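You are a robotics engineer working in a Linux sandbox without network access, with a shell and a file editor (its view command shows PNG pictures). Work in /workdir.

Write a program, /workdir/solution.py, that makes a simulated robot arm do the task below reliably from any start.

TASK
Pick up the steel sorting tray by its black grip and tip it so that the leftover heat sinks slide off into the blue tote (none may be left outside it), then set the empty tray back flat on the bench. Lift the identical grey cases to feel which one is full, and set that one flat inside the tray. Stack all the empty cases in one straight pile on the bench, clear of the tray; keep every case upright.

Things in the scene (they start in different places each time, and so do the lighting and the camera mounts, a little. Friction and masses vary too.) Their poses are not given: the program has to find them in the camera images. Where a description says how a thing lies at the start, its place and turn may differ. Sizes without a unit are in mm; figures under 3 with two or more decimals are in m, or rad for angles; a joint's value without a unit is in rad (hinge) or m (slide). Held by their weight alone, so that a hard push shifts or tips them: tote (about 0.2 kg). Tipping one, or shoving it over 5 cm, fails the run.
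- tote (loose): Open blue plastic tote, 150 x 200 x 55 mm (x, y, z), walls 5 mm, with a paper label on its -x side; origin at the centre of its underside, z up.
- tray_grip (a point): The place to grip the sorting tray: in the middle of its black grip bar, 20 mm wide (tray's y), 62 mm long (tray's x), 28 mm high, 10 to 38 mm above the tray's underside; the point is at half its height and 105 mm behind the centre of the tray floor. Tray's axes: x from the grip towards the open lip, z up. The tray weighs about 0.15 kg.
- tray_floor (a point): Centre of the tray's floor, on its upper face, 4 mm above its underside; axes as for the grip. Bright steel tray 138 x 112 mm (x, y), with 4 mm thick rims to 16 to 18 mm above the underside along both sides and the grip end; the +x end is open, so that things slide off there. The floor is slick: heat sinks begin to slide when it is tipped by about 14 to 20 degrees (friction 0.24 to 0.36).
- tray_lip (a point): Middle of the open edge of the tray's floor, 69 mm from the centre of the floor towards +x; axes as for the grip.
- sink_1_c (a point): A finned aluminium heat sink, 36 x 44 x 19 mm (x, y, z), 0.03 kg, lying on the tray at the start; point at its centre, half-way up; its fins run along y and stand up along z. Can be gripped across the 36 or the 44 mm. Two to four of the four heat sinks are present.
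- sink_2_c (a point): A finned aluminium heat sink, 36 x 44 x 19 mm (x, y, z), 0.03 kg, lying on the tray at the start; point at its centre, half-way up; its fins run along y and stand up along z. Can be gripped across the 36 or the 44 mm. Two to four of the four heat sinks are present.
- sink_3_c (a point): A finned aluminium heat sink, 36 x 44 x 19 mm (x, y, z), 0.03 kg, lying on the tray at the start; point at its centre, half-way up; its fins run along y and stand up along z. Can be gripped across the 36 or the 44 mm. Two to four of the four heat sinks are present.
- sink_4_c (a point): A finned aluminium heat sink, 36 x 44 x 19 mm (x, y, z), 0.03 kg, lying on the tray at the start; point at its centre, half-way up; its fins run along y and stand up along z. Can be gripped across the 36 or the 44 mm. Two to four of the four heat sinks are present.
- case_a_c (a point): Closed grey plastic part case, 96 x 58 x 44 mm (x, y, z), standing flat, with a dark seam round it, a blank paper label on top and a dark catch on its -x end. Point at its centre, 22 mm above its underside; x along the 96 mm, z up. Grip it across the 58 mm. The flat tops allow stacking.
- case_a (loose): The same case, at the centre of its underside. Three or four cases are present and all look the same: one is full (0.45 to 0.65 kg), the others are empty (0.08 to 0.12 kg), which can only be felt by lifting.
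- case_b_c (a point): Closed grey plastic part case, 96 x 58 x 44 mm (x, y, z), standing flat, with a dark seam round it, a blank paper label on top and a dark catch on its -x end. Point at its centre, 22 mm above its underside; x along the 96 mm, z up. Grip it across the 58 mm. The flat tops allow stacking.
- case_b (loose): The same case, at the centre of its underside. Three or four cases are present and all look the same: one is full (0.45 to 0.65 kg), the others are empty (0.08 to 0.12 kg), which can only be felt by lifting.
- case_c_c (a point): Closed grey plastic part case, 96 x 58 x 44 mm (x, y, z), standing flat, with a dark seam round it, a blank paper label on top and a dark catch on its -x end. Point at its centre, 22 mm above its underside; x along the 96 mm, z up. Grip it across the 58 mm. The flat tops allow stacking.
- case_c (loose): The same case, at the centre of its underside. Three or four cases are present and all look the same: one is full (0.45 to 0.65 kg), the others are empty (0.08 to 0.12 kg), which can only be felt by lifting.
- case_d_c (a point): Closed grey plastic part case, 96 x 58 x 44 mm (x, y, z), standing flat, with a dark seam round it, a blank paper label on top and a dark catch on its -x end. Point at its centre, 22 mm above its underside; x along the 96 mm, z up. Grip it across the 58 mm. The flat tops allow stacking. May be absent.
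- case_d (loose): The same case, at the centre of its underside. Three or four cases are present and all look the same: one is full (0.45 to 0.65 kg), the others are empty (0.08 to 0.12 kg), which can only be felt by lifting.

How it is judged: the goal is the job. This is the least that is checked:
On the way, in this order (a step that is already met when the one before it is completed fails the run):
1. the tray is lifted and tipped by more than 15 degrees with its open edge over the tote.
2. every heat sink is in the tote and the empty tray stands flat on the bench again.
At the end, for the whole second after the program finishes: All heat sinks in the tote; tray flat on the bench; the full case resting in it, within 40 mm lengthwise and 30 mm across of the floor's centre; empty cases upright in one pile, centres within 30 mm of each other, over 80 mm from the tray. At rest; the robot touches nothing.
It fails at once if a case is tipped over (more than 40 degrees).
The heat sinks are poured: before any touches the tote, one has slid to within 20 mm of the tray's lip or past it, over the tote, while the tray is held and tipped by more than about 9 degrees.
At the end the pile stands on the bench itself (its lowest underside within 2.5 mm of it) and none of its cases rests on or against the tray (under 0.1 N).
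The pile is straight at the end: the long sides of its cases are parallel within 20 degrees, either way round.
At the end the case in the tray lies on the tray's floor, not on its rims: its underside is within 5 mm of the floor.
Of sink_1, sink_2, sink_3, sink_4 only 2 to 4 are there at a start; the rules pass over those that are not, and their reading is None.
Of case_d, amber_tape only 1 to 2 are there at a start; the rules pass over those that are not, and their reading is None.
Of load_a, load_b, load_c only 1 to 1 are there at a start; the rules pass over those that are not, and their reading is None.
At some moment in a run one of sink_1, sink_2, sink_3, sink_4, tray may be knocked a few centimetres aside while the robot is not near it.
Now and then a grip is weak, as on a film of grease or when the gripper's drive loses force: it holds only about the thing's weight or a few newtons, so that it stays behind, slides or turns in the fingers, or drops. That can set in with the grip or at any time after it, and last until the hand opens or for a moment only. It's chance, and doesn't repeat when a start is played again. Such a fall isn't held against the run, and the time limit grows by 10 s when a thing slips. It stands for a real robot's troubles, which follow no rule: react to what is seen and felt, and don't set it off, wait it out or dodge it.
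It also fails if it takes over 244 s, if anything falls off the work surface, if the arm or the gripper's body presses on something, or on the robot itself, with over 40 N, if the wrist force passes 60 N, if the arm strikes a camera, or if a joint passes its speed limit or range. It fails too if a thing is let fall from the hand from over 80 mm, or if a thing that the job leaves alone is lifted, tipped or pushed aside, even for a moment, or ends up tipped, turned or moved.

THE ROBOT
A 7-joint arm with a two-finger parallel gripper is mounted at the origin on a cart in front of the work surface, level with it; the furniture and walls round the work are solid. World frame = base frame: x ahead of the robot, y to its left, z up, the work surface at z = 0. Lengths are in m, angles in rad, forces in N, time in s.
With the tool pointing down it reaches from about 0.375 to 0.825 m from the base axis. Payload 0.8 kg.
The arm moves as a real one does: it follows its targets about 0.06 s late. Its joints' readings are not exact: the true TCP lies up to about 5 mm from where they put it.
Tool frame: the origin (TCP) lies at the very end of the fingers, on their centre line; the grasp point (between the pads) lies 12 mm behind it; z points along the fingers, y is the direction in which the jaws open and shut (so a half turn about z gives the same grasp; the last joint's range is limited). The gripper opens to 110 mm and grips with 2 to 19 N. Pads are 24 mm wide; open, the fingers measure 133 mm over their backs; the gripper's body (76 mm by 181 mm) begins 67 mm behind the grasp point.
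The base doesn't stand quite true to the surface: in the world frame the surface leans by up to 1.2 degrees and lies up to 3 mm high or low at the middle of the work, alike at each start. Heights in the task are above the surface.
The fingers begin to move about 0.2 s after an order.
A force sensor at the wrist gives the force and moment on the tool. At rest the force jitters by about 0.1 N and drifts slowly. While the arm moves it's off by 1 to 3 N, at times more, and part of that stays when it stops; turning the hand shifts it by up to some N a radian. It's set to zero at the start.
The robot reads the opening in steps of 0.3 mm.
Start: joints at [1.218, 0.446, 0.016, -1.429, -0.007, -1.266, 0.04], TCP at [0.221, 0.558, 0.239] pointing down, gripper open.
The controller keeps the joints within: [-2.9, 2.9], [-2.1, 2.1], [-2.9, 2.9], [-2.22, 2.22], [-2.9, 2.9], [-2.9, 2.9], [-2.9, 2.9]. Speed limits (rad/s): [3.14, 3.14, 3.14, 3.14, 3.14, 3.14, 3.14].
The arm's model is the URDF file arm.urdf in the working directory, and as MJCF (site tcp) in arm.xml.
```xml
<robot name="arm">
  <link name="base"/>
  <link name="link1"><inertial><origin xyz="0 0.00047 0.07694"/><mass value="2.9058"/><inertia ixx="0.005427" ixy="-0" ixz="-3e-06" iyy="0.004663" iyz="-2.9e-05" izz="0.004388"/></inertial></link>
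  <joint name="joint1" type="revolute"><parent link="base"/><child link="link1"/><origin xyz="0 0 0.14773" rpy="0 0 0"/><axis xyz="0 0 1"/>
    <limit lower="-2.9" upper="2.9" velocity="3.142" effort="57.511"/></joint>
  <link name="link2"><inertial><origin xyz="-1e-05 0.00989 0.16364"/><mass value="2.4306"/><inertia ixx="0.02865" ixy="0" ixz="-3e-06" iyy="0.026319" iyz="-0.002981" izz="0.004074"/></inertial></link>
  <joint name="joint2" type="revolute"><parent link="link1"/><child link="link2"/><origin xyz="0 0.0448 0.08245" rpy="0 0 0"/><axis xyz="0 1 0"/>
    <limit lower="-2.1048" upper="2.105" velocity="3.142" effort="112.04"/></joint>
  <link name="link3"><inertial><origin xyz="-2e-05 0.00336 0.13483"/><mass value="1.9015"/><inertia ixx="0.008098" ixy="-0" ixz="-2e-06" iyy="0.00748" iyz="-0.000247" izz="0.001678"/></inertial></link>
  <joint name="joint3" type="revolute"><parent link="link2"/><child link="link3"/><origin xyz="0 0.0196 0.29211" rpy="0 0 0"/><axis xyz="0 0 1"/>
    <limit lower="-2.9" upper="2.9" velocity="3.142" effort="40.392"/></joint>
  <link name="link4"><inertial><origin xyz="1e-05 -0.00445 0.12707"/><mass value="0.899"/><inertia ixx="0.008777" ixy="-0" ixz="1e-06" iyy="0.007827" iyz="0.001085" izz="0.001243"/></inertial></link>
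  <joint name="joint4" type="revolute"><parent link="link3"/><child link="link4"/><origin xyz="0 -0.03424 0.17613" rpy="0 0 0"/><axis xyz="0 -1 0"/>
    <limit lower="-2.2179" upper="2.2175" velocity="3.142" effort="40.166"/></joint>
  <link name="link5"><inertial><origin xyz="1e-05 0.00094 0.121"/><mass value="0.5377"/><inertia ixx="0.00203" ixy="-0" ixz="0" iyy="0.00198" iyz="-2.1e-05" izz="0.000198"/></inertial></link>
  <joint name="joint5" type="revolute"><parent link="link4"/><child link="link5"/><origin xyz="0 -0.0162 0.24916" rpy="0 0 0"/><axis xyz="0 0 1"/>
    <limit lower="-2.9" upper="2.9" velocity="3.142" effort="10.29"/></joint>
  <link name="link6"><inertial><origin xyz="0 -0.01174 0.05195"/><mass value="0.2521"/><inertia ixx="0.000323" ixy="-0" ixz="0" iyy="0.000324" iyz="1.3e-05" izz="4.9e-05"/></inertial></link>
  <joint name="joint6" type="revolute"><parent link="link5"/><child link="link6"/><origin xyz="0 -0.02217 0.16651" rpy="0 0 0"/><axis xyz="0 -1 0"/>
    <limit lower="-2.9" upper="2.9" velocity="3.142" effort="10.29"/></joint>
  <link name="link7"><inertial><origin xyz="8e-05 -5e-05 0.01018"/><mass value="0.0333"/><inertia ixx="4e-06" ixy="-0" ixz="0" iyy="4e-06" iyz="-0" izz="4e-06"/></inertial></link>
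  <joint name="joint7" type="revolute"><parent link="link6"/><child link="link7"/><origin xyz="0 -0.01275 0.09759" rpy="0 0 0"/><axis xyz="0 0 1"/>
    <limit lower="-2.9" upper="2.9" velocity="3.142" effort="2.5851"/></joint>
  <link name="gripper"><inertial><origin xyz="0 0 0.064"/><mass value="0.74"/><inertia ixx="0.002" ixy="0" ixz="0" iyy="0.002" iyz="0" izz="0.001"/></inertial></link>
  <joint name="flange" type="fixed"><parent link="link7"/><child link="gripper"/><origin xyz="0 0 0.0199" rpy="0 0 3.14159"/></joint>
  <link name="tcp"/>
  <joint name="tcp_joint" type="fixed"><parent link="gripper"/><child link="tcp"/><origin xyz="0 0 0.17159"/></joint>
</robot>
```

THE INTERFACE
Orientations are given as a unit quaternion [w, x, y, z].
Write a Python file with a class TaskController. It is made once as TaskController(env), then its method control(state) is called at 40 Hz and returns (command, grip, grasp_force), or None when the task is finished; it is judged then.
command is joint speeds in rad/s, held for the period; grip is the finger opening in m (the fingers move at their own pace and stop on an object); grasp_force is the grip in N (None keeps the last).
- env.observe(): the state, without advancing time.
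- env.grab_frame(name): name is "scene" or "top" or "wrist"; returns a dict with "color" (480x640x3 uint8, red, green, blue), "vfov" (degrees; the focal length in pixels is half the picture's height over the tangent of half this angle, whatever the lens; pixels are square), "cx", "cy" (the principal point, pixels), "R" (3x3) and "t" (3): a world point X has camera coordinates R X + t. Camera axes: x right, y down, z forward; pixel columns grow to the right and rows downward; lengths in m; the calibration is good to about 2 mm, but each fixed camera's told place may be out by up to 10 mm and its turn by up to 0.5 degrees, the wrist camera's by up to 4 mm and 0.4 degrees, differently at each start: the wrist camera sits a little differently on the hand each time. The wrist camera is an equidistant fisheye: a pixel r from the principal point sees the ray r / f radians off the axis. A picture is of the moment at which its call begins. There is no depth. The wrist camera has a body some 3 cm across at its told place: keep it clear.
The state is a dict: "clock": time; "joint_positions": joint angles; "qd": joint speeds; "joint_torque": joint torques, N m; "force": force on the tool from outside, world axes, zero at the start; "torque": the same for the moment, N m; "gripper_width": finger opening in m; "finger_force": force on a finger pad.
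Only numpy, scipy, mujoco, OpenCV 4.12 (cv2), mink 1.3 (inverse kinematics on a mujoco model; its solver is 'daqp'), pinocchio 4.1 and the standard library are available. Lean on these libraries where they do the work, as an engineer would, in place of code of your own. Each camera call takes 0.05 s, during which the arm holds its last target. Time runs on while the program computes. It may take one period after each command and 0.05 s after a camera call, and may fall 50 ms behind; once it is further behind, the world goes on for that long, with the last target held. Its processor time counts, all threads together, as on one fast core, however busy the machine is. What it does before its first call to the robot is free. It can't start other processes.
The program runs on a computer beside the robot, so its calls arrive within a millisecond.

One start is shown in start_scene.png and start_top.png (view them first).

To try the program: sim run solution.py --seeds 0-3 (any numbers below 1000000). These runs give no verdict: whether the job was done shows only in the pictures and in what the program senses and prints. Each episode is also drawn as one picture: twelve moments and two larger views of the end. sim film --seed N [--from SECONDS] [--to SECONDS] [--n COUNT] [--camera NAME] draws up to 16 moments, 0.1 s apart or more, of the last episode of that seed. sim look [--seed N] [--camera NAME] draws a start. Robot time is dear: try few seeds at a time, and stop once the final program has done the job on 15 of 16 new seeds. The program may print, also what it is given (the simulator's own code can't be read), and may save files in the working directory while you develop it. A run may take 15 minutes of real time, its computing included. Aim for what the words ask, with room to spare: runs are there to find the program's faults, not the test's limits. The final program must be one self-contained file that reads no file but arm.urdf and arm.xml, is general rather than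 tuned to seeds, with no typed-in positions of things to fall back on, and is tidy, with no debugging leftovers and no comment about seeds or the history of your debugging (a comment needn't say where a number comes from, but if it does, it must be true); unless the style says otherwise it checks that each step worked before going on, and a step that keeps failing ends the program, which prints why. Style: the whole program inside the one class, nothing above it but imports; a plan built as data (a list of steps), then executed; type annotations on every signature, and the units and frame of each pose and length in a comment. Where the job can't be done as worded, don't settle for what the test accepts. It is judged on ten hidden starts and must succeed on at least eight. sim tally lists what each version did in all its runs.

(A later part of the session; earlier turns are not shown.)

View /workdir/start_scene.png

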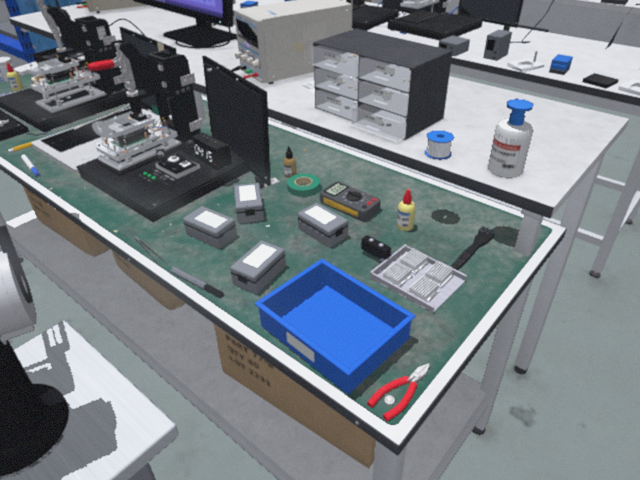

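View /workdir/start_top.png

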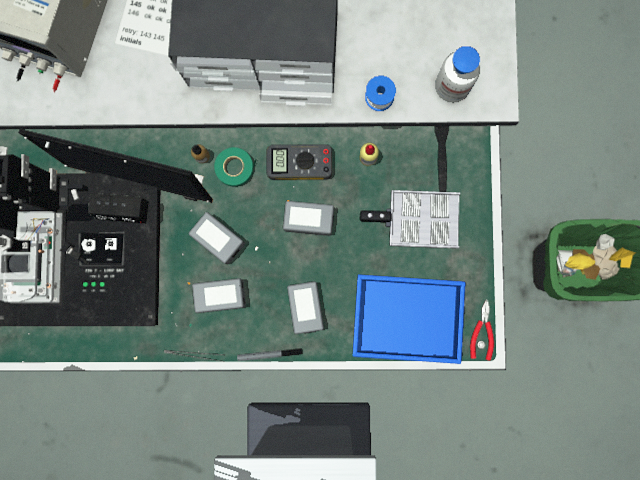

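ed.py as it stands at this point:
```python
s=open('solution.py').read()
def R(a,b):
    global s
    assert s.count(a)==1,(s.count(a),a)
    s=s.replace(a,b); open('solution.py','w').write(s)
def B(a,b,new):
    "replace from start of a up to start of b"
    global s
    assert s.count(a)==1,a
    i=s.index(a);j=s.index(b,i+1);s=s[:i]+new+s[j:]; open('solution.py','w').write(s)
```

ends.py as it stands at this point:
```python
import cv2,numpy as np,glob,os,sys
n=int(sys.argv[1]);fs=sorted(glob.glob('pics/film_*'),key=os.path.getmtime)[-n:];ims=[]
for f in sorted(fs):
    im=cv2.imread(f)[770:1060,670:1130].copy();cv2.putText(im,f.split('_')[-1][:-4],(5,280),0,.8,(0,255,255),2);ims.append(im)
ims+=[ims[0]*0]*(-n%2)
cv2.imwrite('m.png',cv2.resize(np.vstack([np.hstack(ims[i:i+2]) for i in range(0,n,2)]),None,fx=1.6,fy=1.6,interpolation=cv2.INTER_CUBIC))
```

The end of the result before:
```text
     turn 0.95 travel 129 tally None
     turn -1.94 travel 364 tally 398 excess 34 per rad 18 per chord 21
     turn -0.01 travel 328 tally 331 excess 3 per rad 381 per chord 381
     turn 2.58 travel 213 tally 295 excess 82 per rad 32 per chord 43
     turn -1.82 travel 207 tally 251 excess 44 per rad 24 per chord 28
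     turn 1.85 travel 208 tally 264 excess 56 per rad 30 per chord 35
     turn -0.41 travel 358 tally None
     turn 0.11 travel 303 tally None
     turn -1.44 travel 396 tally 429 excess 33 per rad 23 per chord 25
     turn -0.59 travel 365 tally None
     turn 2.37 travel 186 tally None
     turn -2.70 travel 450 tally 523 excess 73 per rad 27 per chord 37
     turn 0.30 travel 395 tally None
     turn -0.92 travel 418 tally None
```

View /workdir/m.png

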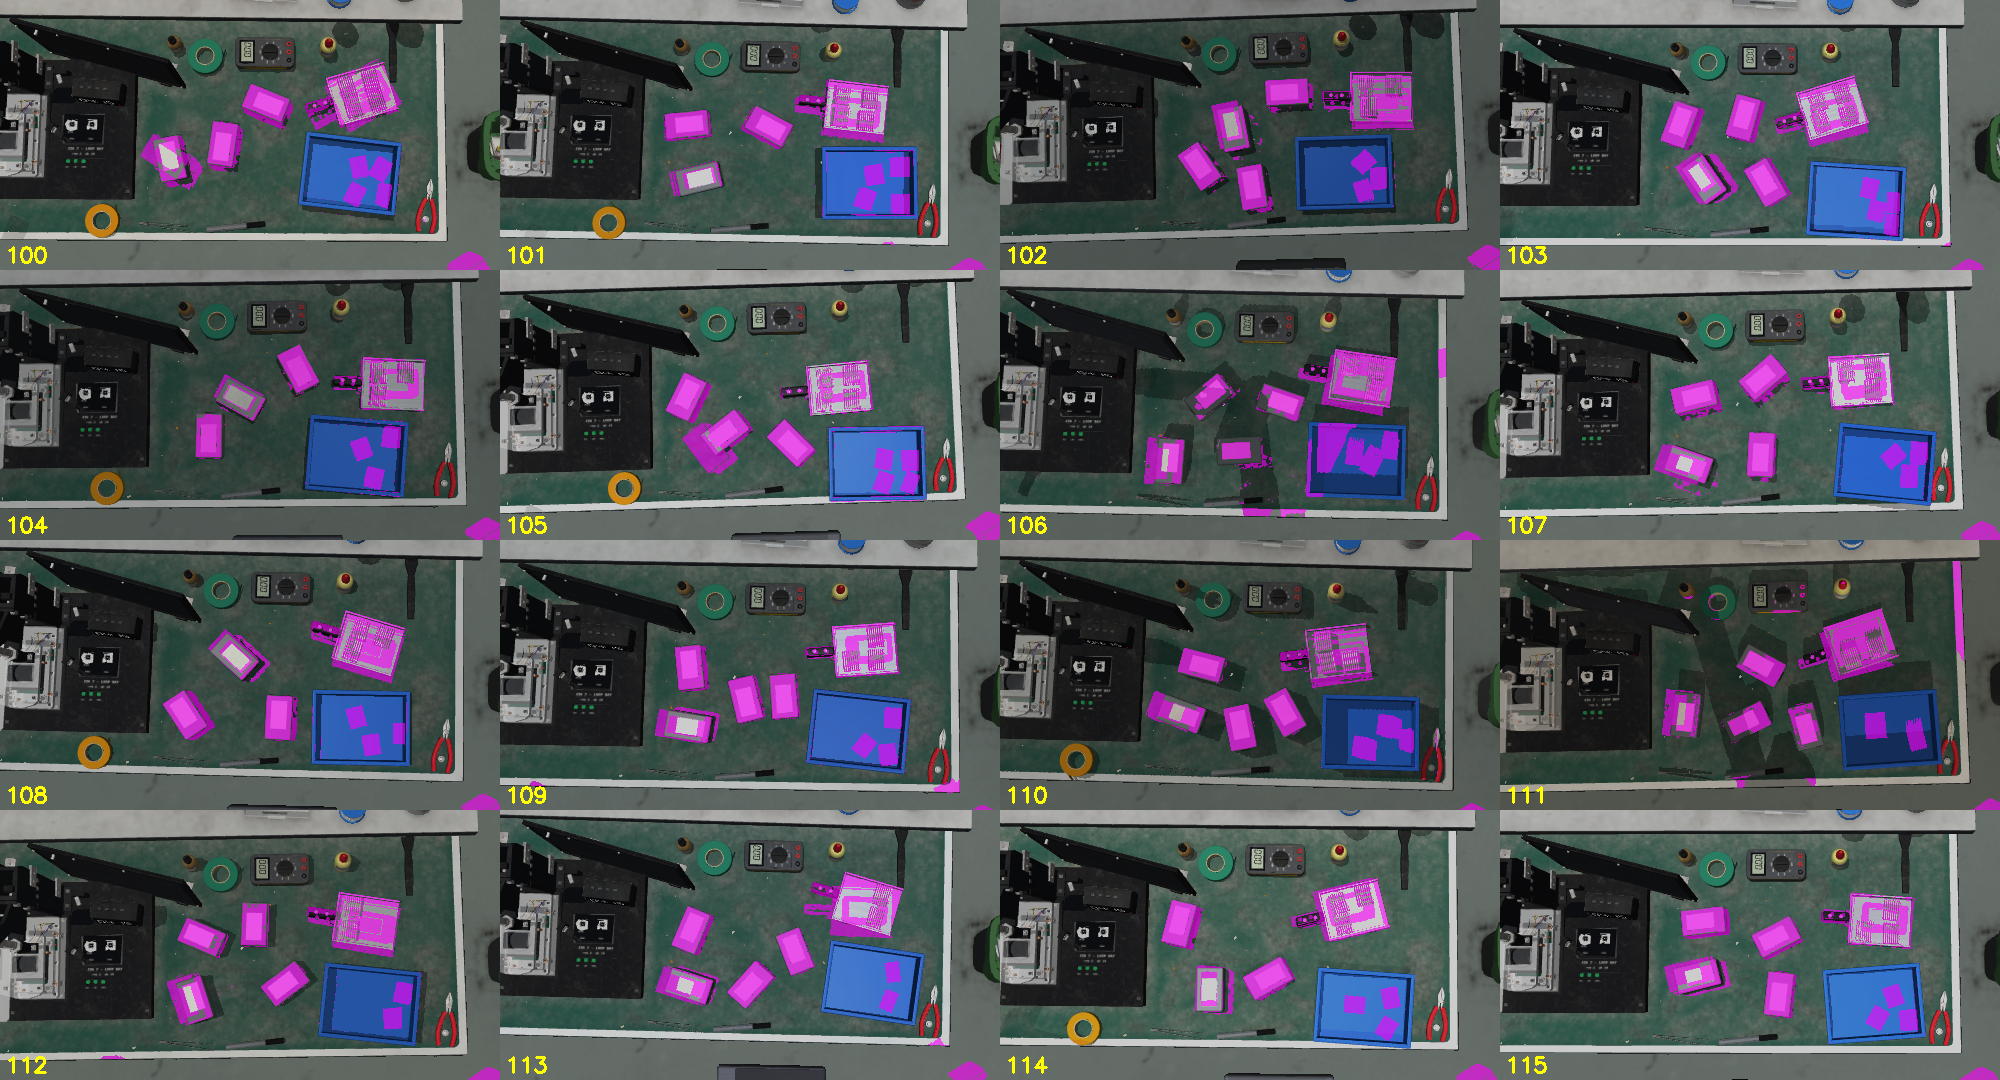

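```bash
cd /workdir && cp solution.py v14.py && python - <<'E'
from ed import *
R('''        self.poured = False
''','''        self.poured = False
        self.gathered = False  # whether a sink had to be taken to the tote in the fingers
''')
R('''self._gather_strays, tries=5),
''','''self._gather_strays, tries=5),
            self._step("set the tray flat after the last heat sink", self._level_tray),
''')
R('''            yield from self._pour()
        site = yield from self._tray_site()
''','''            yield from self._pour()
        yield from self._return_tray()

    def _return_tray(self) -> Generator:
        """Sets the held tray flat on the bench and checks that it stands there empty."""
        site = yield from self._tray_site()
''')
R('''                    yield from self._move_stray(self._free_place_in_tote())
''','''                    yield from self._move_stray(self._free_place_in_tote())
                    self.gathered = True
                    self._report("took a heat sink from the bench to the tote")
''')
R('''    def _weigh(self, case''','''    def _level_tray(self) -> Generator:
        """Sets the tray down anew if it rocked back before the last sink was in the tote."""
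        if self.gathered:
            yield from self._locate(self.tray)
            if not self._on_bench(self.tray):
                yield from self._pick(self.tray)
                yield from self._return_tray()

    def _weigh(self, case''')
E
sim run solution.py --seeds 111,114
```

```text
seed 111: ran (116.64 s, 5.87 s of it while the program computed)
  peaks (forces smoothed over 0.04 s; joint_speed as a share of its limit): {'wrist_N': 9.93, 'joint_speed': 0.7}
  printed:
    [ 11.8 s] found the tray, the tote and 4 cases
    [ 34.3 s] the empty tray was set down flat, but has rocked back on to its grip
    [ 50.1 s] took a heat sink from the bench to the tote
    [ 68.2 s] the empty tray was set down flat, but has rocked back on to its grip
    [ 73.8 s] the case weighs 5.3 N: full
    [115.0 s] job done
seed 114: ran (116.3 s, 7.67 s of it while the program computed)
  peaks (forces smoothed over 0.04 s; joint_speed as a share of its limit): {'wrist_N': 18.83, 'joint_speed': 0.7}
  printed:
    [ 11.9 s] found the tray, the tote and 3 cases
    [ 35.0 s] the empty tray was set down flat, but has rocked back on to its grip
    [ 51.5 s] took a heat sink from the bench to the tote
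    [ 69.8 s] the empty tray was set down flat, but has rocked back on to its grip
    [ 75.8 s] the case weighs 6.0 N: full
    [114.6 s] job done
seed 111 drawn, picture: /workdir/pics/film_39_111.png
seed 114 drawn, picture: /workdir/pics/film_39_114.png
2 run
```

```bash
cd /workdir && md5sum solution.py && diff v14.py solution.py; awk 'length>100' solution.py; f=$(sim film --seed 114 --from 56 --to 69 --n 12 --camera scene | sed 's/picture: //'); cp $f p.png; python ends.py 2
```

View /workdir/p.png

View /workdir/m.png

```text
d06a5b534707dad7a63e07220d14cc21  solution.py
126a127
>         self.gathered = False  # whether a sink had to be taken to the tote in the fingers
146a148
>             self._step("set the tray flat after the last heat sink", self._level_tray),
233a236,239
>         yield from self._return_tray()
> 
>     def _return_tray(self) -> Generator:
>         """Sets the held tray flat on the bench and checks that it stands there empty."""
249a256,257
>                     self.gathered = True
>                     self._report("took a heat sink from the bench to the tote")
251a260,267
> 
>     def _level_tray(self) -> Generator:
>         """Sets the tray down anew if it rocked back before the last sink was in the tote."""
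>         if self.gathered:
>             yield from self._locate(self.tray)
>             if not self._on_bench(self.tray):
>                 yield from self._pick(self.tray)
>                 yield from self._return_tray()
```

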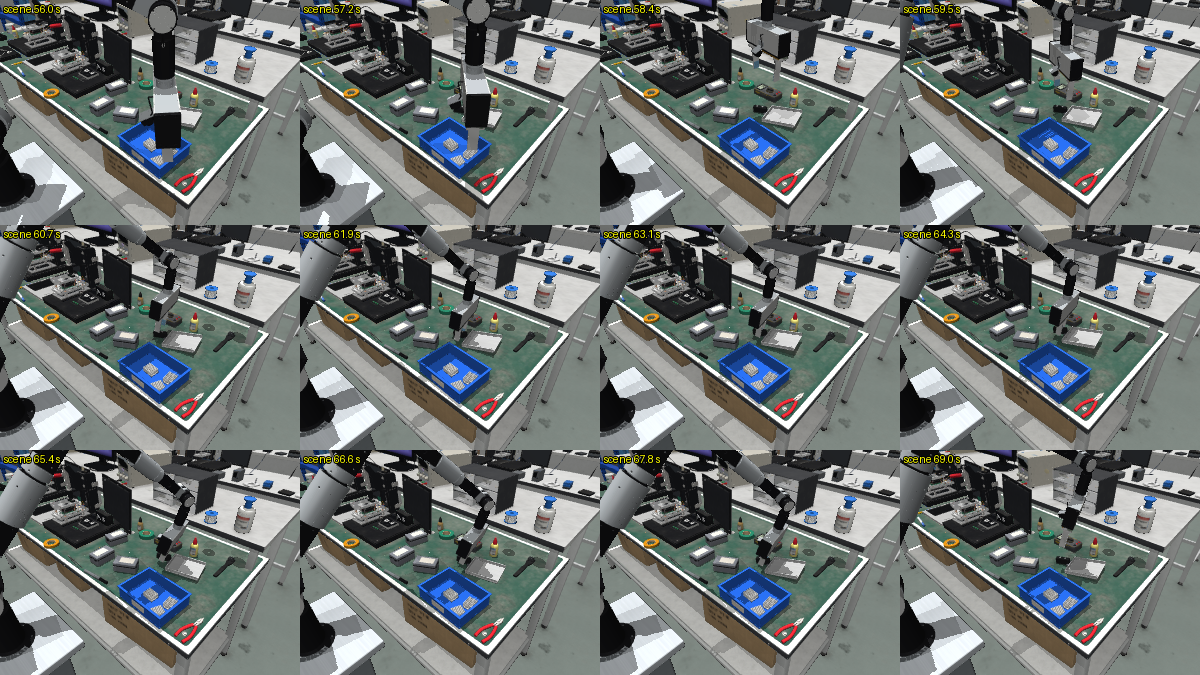

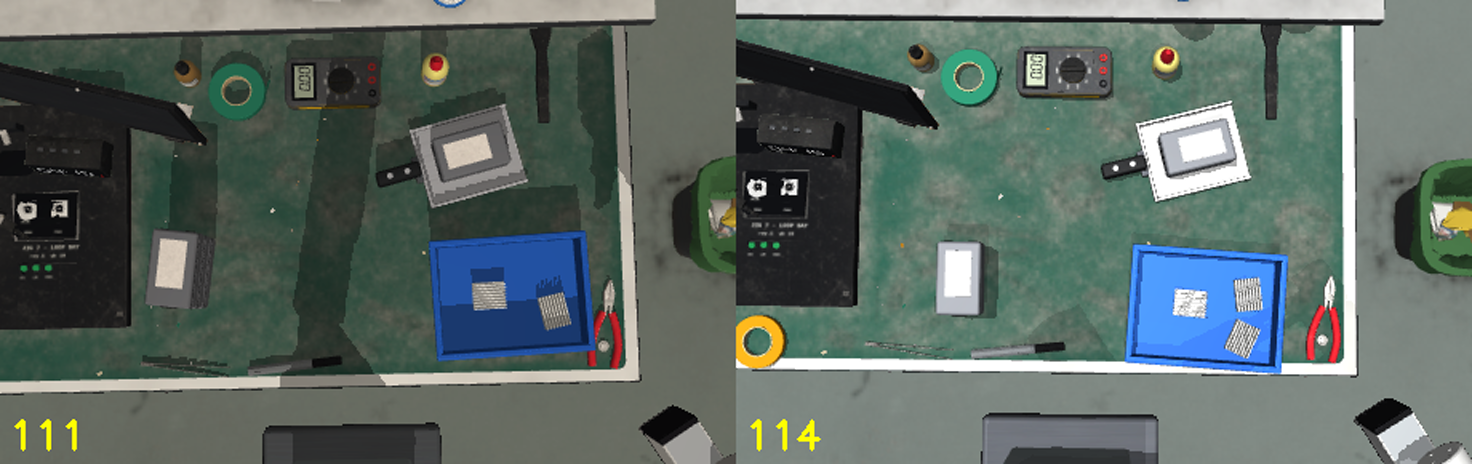

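```bash
cd /workdir && sim run solution.py --seeds 200-203 2>&1 | grep -v drawn; python ends.py 4
```

View /workdir/m.png

```text
seed 200: ran (82.74 s, 7.74 s of it while the program computed)
  peaks (forces smoothed over 0.04 s; joint_speed as a share of its limit): {'wrist_N': 7.29, 'joint_speed': 0.7}
  printed:
    [ 11.8 s] found the tray, the tote and 3 cases
    [ 38.2 s] the empty tray was set down flat, but has rocked back on to its grip
    [ 47.4 s] the case weighs 6.3 N: full
    [ 81.1 s] job done
seed 201: ran (96.01 s, 6.01 s of it while the program computed)
  peaks (forces smoothed over 0.04 s; joint_speed as a share of its limit): {'wrist_N': 6.36, 'joint_speed': 0.7}
  printed:
    [ 11.9 s] found the tray, the tote and 4 cases
    [ 37.7 s] the empty tray was set down flat, but has rocked back on to its grip
    [ 46.9 s] the case weighs 5.6 N: full
    [ 94.3 s] job done
seed 202: ran (118.68 s, 6.16 s of it while the program computed)
  peaks (forces smoothed over 0.04 s; joint_speed as a share of its limit): {'wrist_N': 8.79, 'joint_speed': 0.7}
  printed:
    [ 11.9 s] found the tray, the tote and 4 cases
    [ 37.1 s] the empty tray was set down flat, but has rocked back on to its grip
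    [ 46.5 s] the case weighs 0.9 N: empty
    [ 55.7 s] the case weighs 1.0 N: empty
    [ 65.0 s] the case weighs 1.2 N: empty
    [ 73.9 s] the case weighs 5.5 N: full
    [117.0 s] job done
seed 203: ran (109.71 s, 5.66 s of it while the program computed)
  peaks (forces smoothed over 0.04 s; joint_speed as a share of its limit): {'wrist_N': 11.99, 'joint_speed': 0.7}
  printed:
    [ 11.9 s] found the tray, the tote and 4 cases
    [ 34.8 s] the empty tray was set down flat, but has rocked back on to its grip
    [ 44.3 s] the case weighs 0.9 N: empty
    [ 53.6 s] the case weighs 0.5 N: empty
    [ 63.3 s] the case weighs 4.7 N: full
    [108.1 s] job done
4 run
```

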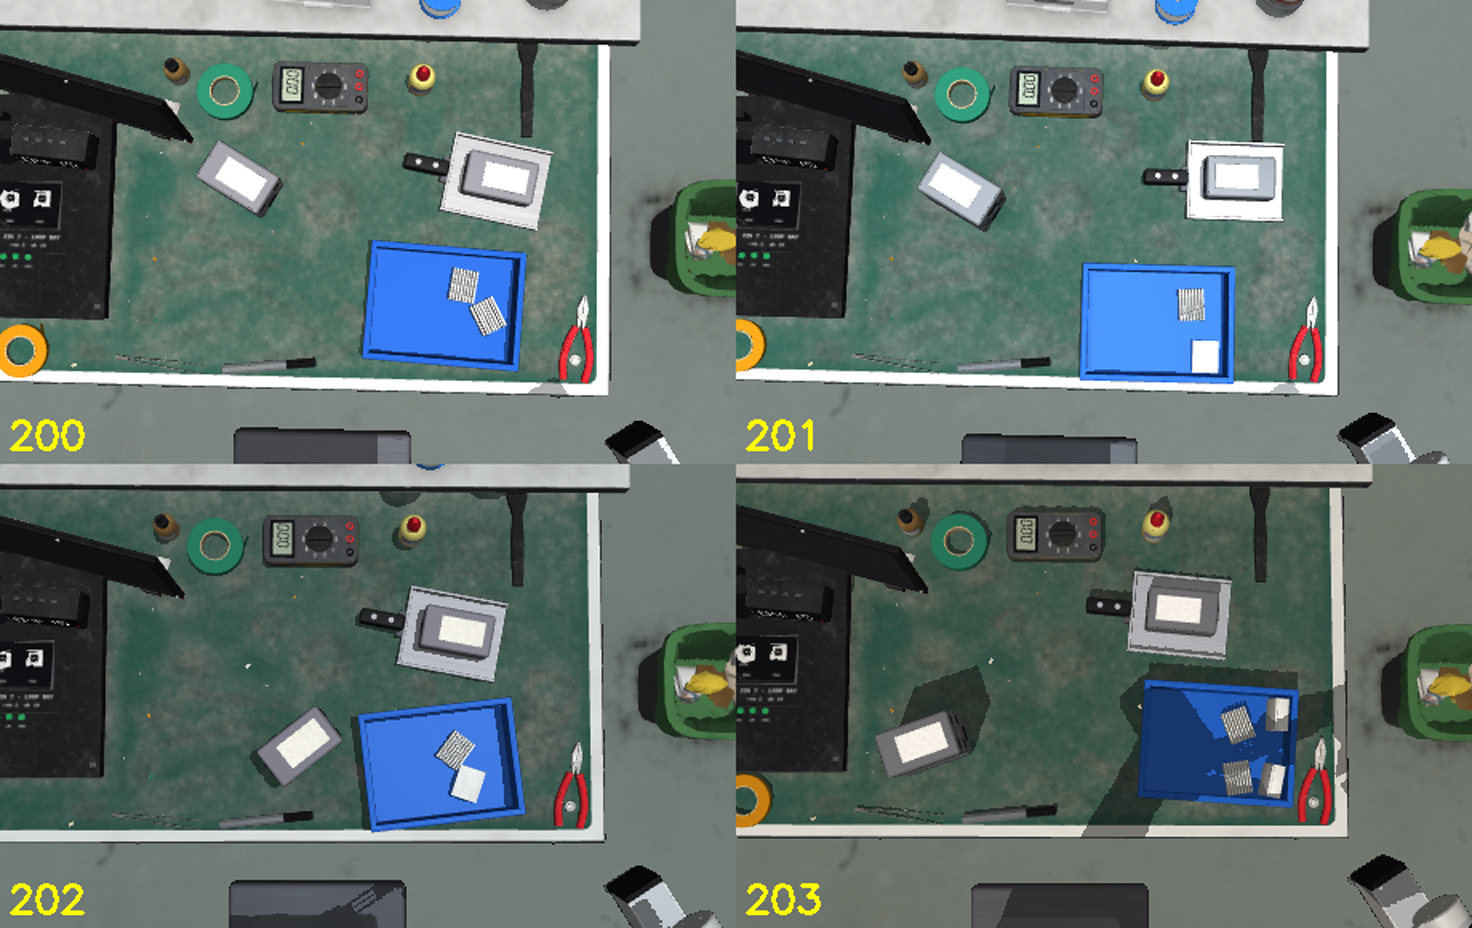

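```bash
cd /workdir && sim run solution.py --seeds 204-207 2>&1 | grep -v drawn; python ends.py 4
```

View /workdir/m.png

```text
seed 204: ran (126.95 s, 5.78 s of it while the program computed)
  peaks (forces smoothed over 0.04 s; joint_speed as a share of its limit): {'wrist_N': 6.49, 'joint_speed': 0.7}
  printed:
    [ 11.9 s] found the tray, the tote and 4 cases
    [ 35.6 s] the empty tray was set down flat, but has rocked back on to its grip
    [ 44.8 s] 'weigh case 1' failed: the case slipped in the fingers
    [ 51.8 s] the case weighs 1.0 N: empty
    [ 61.0 s] the case weighs 0.9 N: empty
    [ 71.2 s] the case weighs 1.0 N: empty
    [ 81.1 s] the case weighs 5.1 N: full
    [125.3 s] job done
seed 205: ran (96.04 s, 5.59 s of it while the program computed)
  peaks (forces smoothed over 0.04 s; joint_speed as a share of its limit): {'wrist_N': 9.34, 'joint_speed': 0.7}
  printed:
    [ 12.0 s] found the tray, the tote and 4 cases
    [ 34.6 s] the empty tray was set down flat, but has rocked back on to its grip
    [ 44.0 s] the case weighs 1.0 N: empty
    [ 53.5 s] the case weighs 4.9 N: full
    [ 94.4 s] job done
seed 206: ran (89.42 s, 5.52 s of it while the program computed)
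  peaks (forces smoothed over 0.04 s; joint_speed as a share of its limit): {'wrist_N': 6.81, 'joint_speed': 0.7}
  printed:
    [ 11.8 s] found the tray, the tote and 3 cases
    [ 34.8 s] the empty tray was set down flat, but has rocked back on to its grip
    [ 43.8 s] the case weighs 1.0 N: empty
    [ 52.9 s] the case weighs 5.1 N: full
    [ 87.8 s] job done
seed 207: ran (94.99 s, 5.19 s of it while the program computed)
  peaks (forces smoothed over 0.04 s; joint_speed as a share of its limit): {'wrist_N': 7.09, 'joint_speed': 0.7}
  printed:
    [ 11.9 s] found the tray, the tote and 3 cases
    [ 36.1 s] the empty tray was set down flat, but has rocked back on to its grip
    [ 45.4 s] 'weigh case 1' failed: the case slipped in the fingers
    [ 52.7 s] the case weighs 6.1 N: full
    [ 93.3 s] job done
4 run
```

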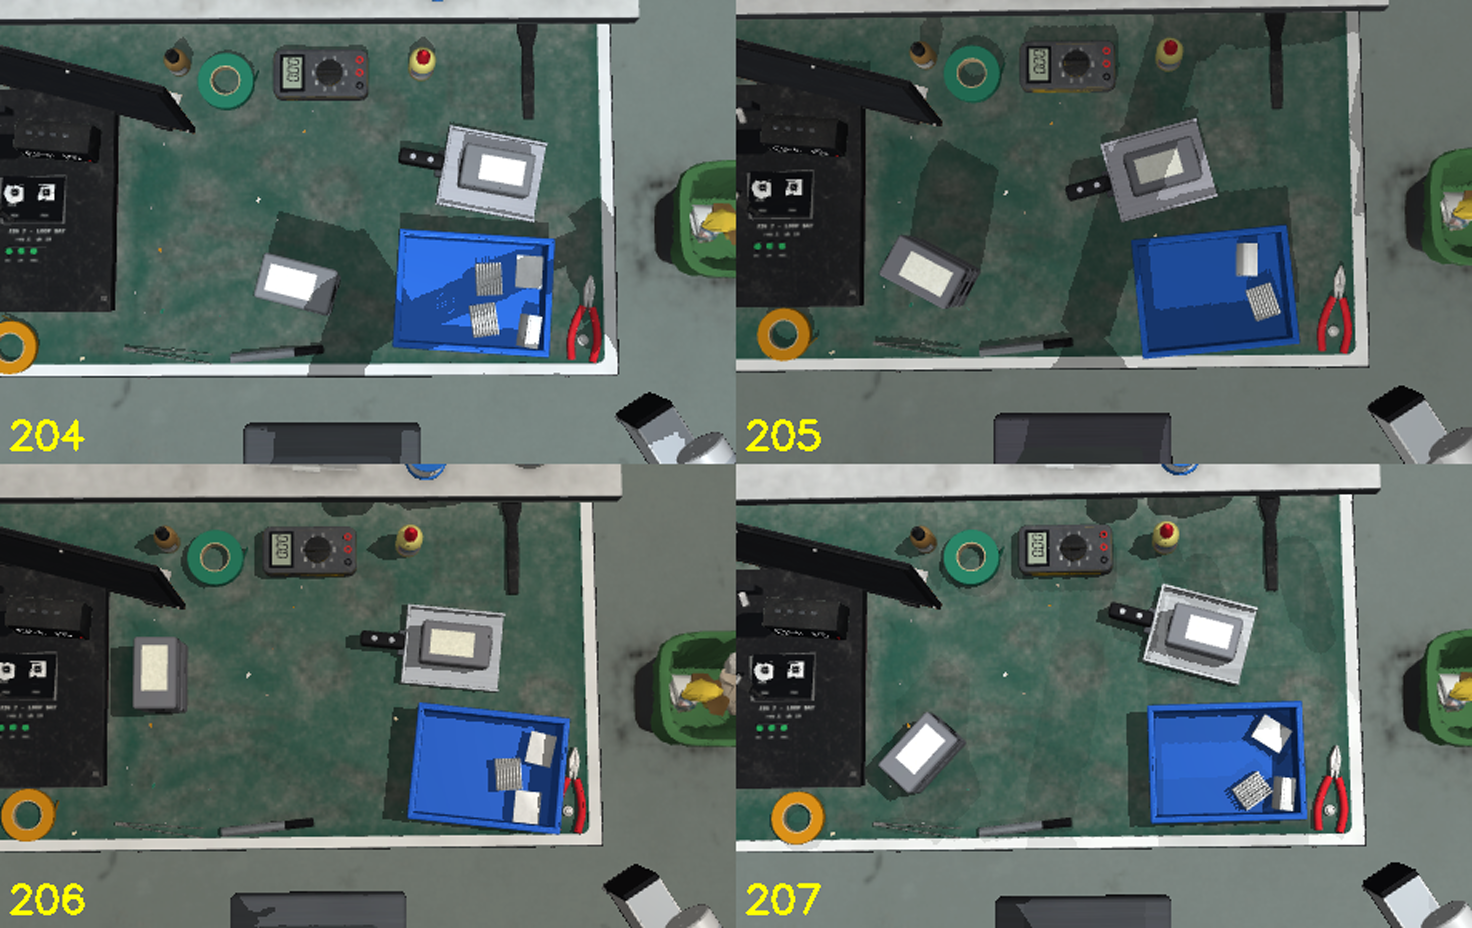

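```bash
cd /workdir && sim run solution.py --seeds 208-211 2>&1 | grep -v drawn; python ends.py 4
```

View /workdir/m.png

```text
seed 208: ran (92.81 s, 5.63 s of it while the program computed)
  peaks (forces smoothed over 0.04 s; joint_speed as a share of its limit): {'wrist_N': 6.84, 'joint_speed': 0.7}
  printed:
    [ 12.0 s] found the tray, the tote and 4 cases
    [ 34.0 s] the empty tray was set down flat, but has rocked back on to its grip
    [ 43.8 s] the case weighs 5.2 N: full
    [ 61.5 s] 'stack layer 2' failed: the case slipped in the fingers
    [ 91.2 s] job done
seed 209: ran (87.04 s, 4.99 s of it while the program computed)
  peaks (forces smoothed over 0.04 s; joint_speed as a share of its limit): {'wrist_N': 8.05, 'joint_speed': 0.7}
  printed:
    [ 12.1 s] found the tray, the tote and 4 cases
    [ 34.8 s] the empty tray was set down flat, but has rocked back on to its grip
    [ 44.4 s] the case weighs 6.0 N: full
    [ 85.4 s] job done
seed 210: ran (100.17 s, 5.74 s of it while the program computed)
  peaks (forces smoothed over 0.04 s; joint_speed as a share of its limit): {'wrist_N': 7.17, 'joint_speed': 0.7}
  printed:
    [ 11.8 s] found the tray, the tote and 4 cases
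    [ 35.9 s] the empty tray was set down flat, but has rocked back on to its grip
    [ 45.1 s] the case weighs 0.9 N: empty
    [ 55.0 s] the case weighs 5.8 N: full
    [ 98.5 s] job done
seed 211: ran (124.02 s, 8.47 s of it while the program computed)
  peaks (forces smoothed over 0.04 s; joint_speed as a share of its limit): {'wrist_N': 8.41, 'joint_speed': 0.7}
  printed:
    [ 11.9 s] found the tray, the tote and 4 cases
    [ 34.4 s] the empty tray was set down flat, but has rocked back on to its grip
    [ 45.1 s] the case weighs 0.8 N: empty
    [ 54.4 s] the case weighs 1.0 N: empty
    [ 64.4 s] the case weighs 6.0 N: full
    [122.4 s] job done
4 run
```

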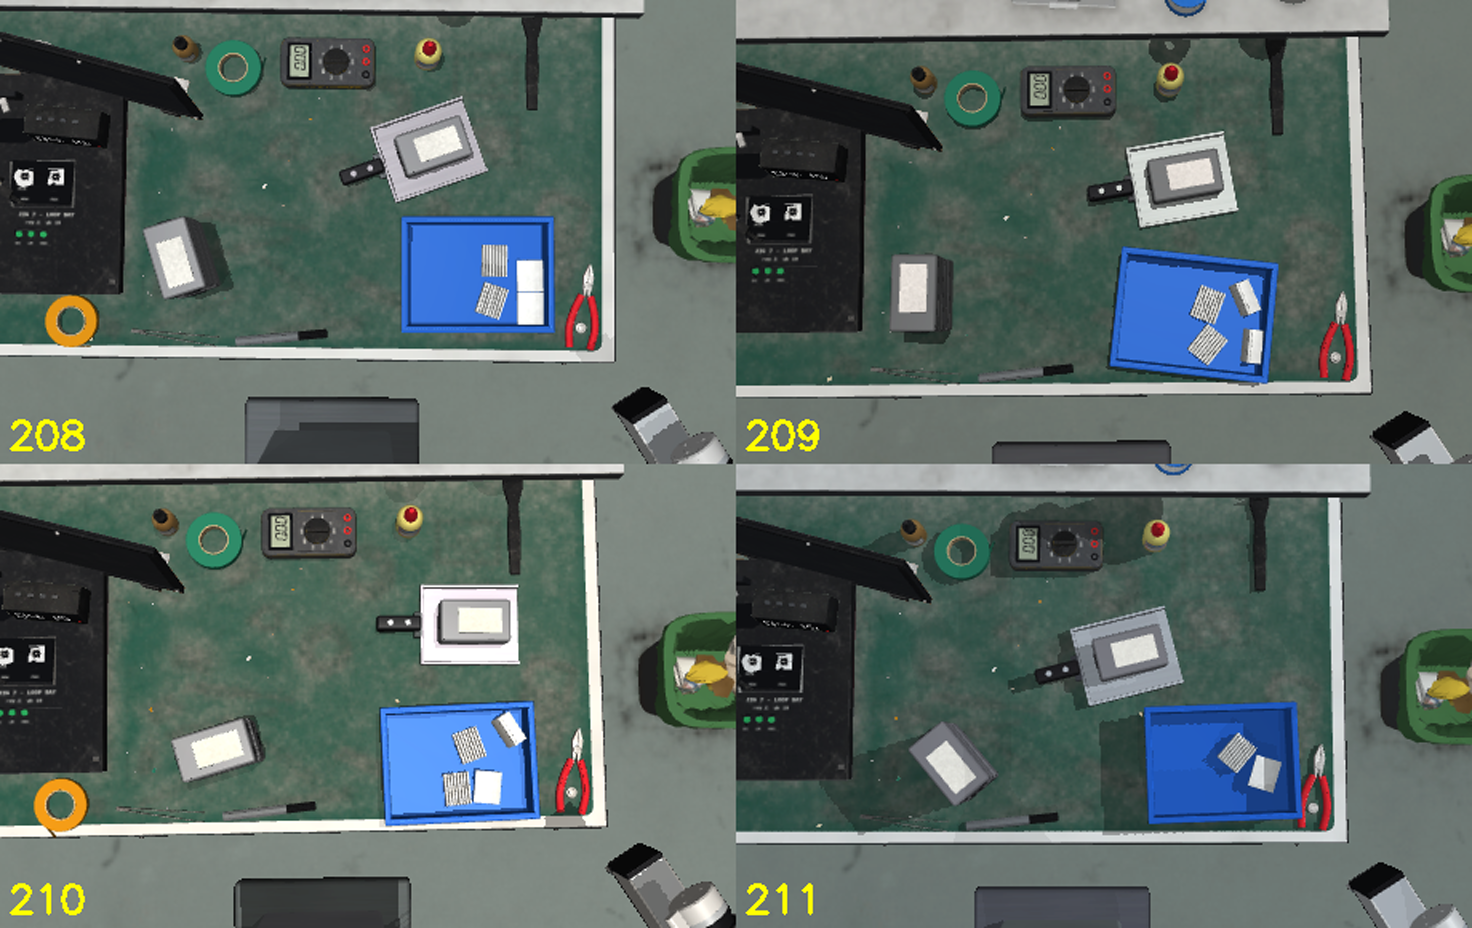

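```bash
cd /workdir && sim run solution.py --seeds 212-215 2>&1 | grep -v drawn; python ends.py 4; sim tally | tail -3
```

View /workdir/m.png

```text
seed 212: ran (95.71 s, 5.46 s of it while the program computed)
  peaks (forces smoothed over 0.04 s; joint_speed as a share of its limit): {'wrist_N': 6.94, 'joint_speed': 0.7}
  printed:
    [ 12.0 s] found the tray, the tote and 3 cases
    [ 37.0 s] the empty tray was set down flat, but has rocked back on to its grip
    [ 46.3 s] the case weighs 1.0 N: empty
    [ 55.8 s] the case weighs 5.9 N: full
    [ 76.0 s] 'stack layer 2' failed: the case slipped in the fingers
    [ 94.1 s] job done
seed 213: ran (110.97 s, 5.62 s of it while the program computed)
  peaks (forces smoothed over 0.04 s; joint_speed as a share of its limit): {'wrist_N': 7.14, 'joint_speed': 0.7}
  printed:
    [ 12.0 s] found the tray, the tote and 4 cases
    [ 38.0 s] the empty tray was set down flat, but has rocked back on to its grip
    [ 47.2 s] the case weighs 0.9 N: empty
    [ 56.7 s] the case weighs 0.9 N: empty
    [ 65.8 s] the case weighs 5.8 N: full
    [109.3 s] job done
seed 214: ran (115.72 s, 7.77 s of it while the program computed)
  peaks (forces smoothed over 0.04 s; joint_speed as a share of its limit): {'wrist_N': 6.91, 'joint_speed': 0.7}
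  printed:
    [ 11.8 s] found the tray, the tote and 4 cases
    [ 36.2 s] the empty tray was set down flat, but has rocked back on to its grip
    [ 46.6 s] the case weighs 1.0 N: empty
    [ 56.7 s] the case weighs 5.9 N: full
    [114.1 s] job done
seed 215: ran (130.02 s, 6.44 s of it while the program computed)
  peaks (forces smoothed over 0.04 s; joint_speed as a share of its limit): {'wrist_N': 7.59, 'joint_speed': 0.7}
  printed:
    [ 12.0 s] found the tray, the tote and 4 cases
    [ 34.7 s] the empty tray was set down flat, but has rocked back on to its grip
    [ 44.0 s] the case weighs 5.6 N: full
    [ 75.2 s] 'stack layer 2' failed: the case slipped in the fingers
    [128.4 s] job done
4 run
version 13, dev_30_35_38_41.py: 4 runs, on seeds 30,35,38,41; peak wrist force 10 N, highest fall 19 mm, largest shift of a thing to be left alone 523 mm
version 14, solution.py: 16 runs, on seeds 100-115; peak wrist force 17 N, highest fall 22 mm, largest shift of a thing to be left alone 451 mm
version 15, solution.py as it stands: 18 runs, on seeds 111,114,200-215; peak wrist force 19 N, highest fall 20 mm, largest shift of a thing to be left alone 456 mm
```

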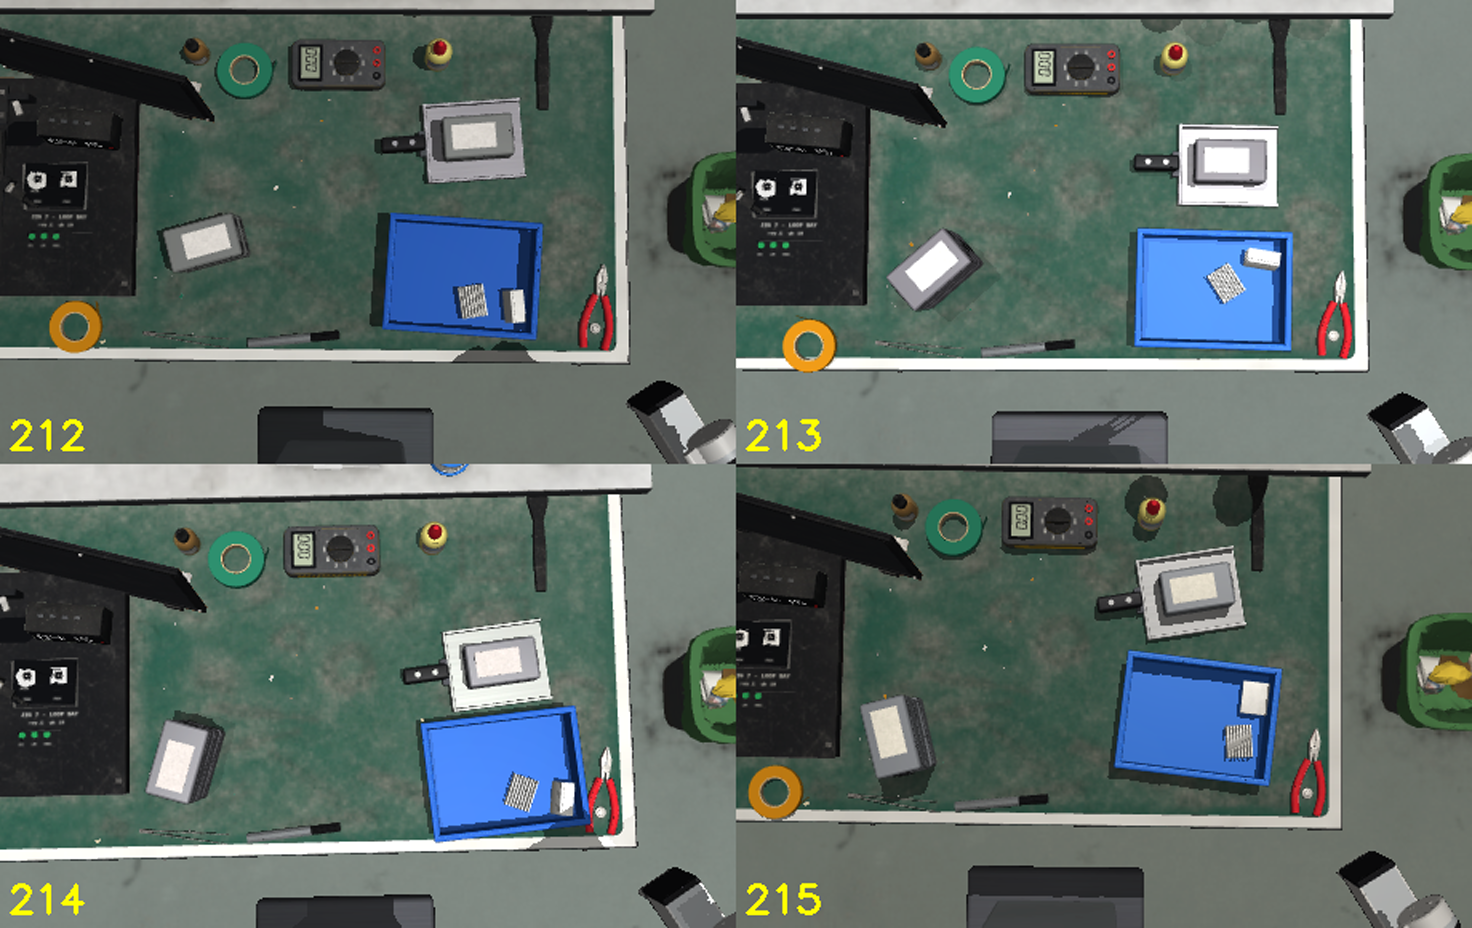

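```bash
cd /workdir && for s in $(seq 200 215); do sim film --seed $s --camera top --n 2 >/dev/null; done
python - <<'E'
import cv2,glob,numpy as np
out=[]
for s in range(200,216):
    im=cv2.imread(glob.glob(f'pics/part_*_{s}.png')[0]);a,b=im[:,:600],im[:,600:]
    d=cv2.absdiff(a,b).max(2)>40
    o=(a*0.8).astype(np.uint8);o[d]=(o[d]*0.4+np.array([255,0,255])*0.6)
    o=o[90:360,0:500].copy();cv2.putText(o,str(s),(5,262),0,.7,(0,255,255),2);out.append(o)
cv2.imwrite('m.png',np.vstack([np.hstack(out[i:i+4]) for i in range(0,16,4)]))
E
cp $(sim film --seed 214 --from 0 --to 70 --n 12 --camera top | sed 's/picture: //') p.png; md5sum solution.py; grep -niE "seed|debug|open\(" solution.py
```

View /workdir/m.png

View /workdir/p.png

```text
d06a5b534707dad7a63e07220d14cc21  solution.py
```

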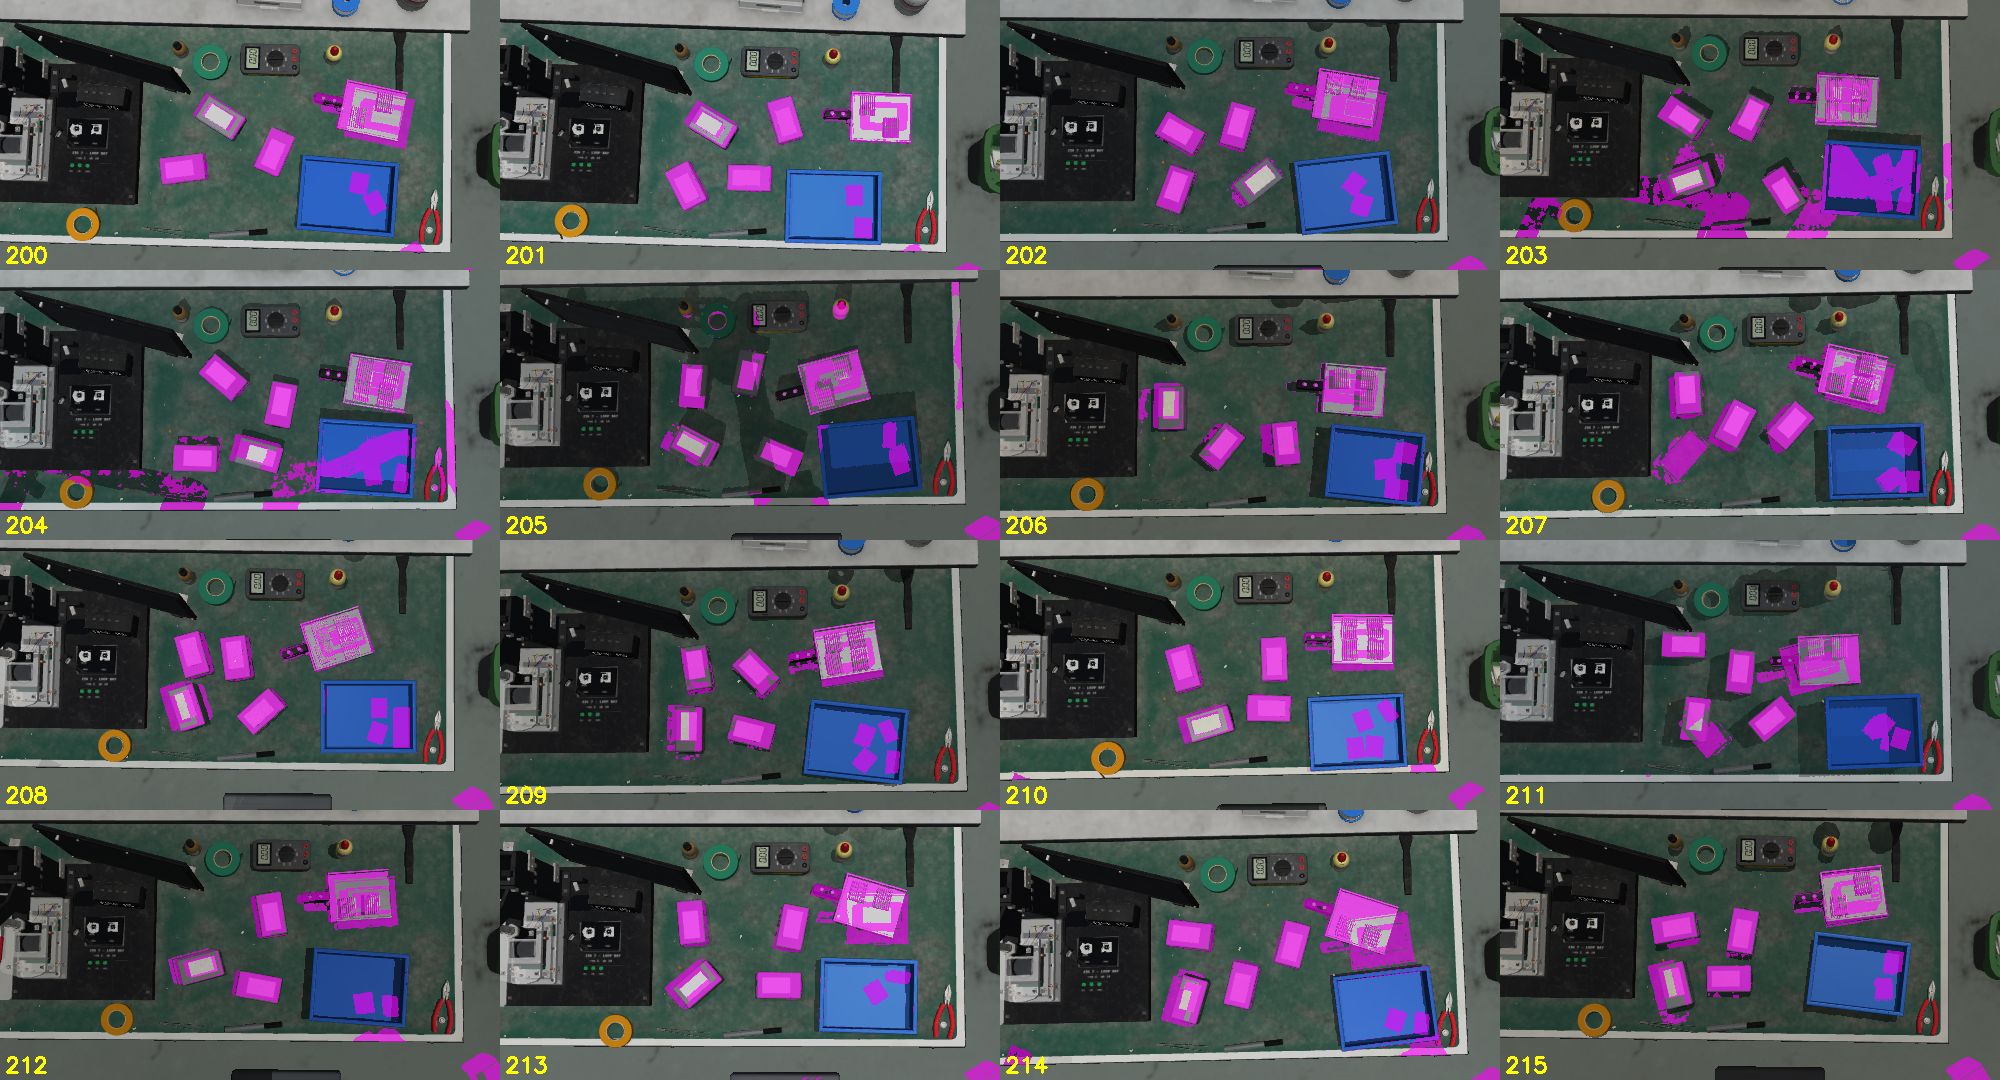

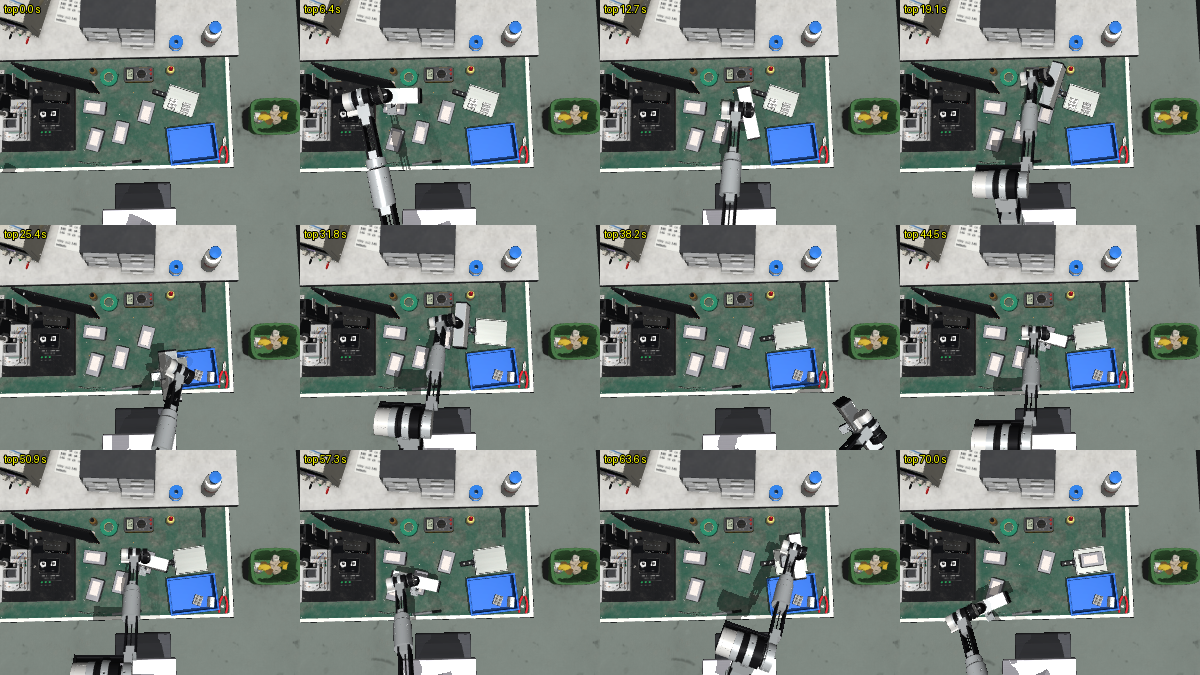

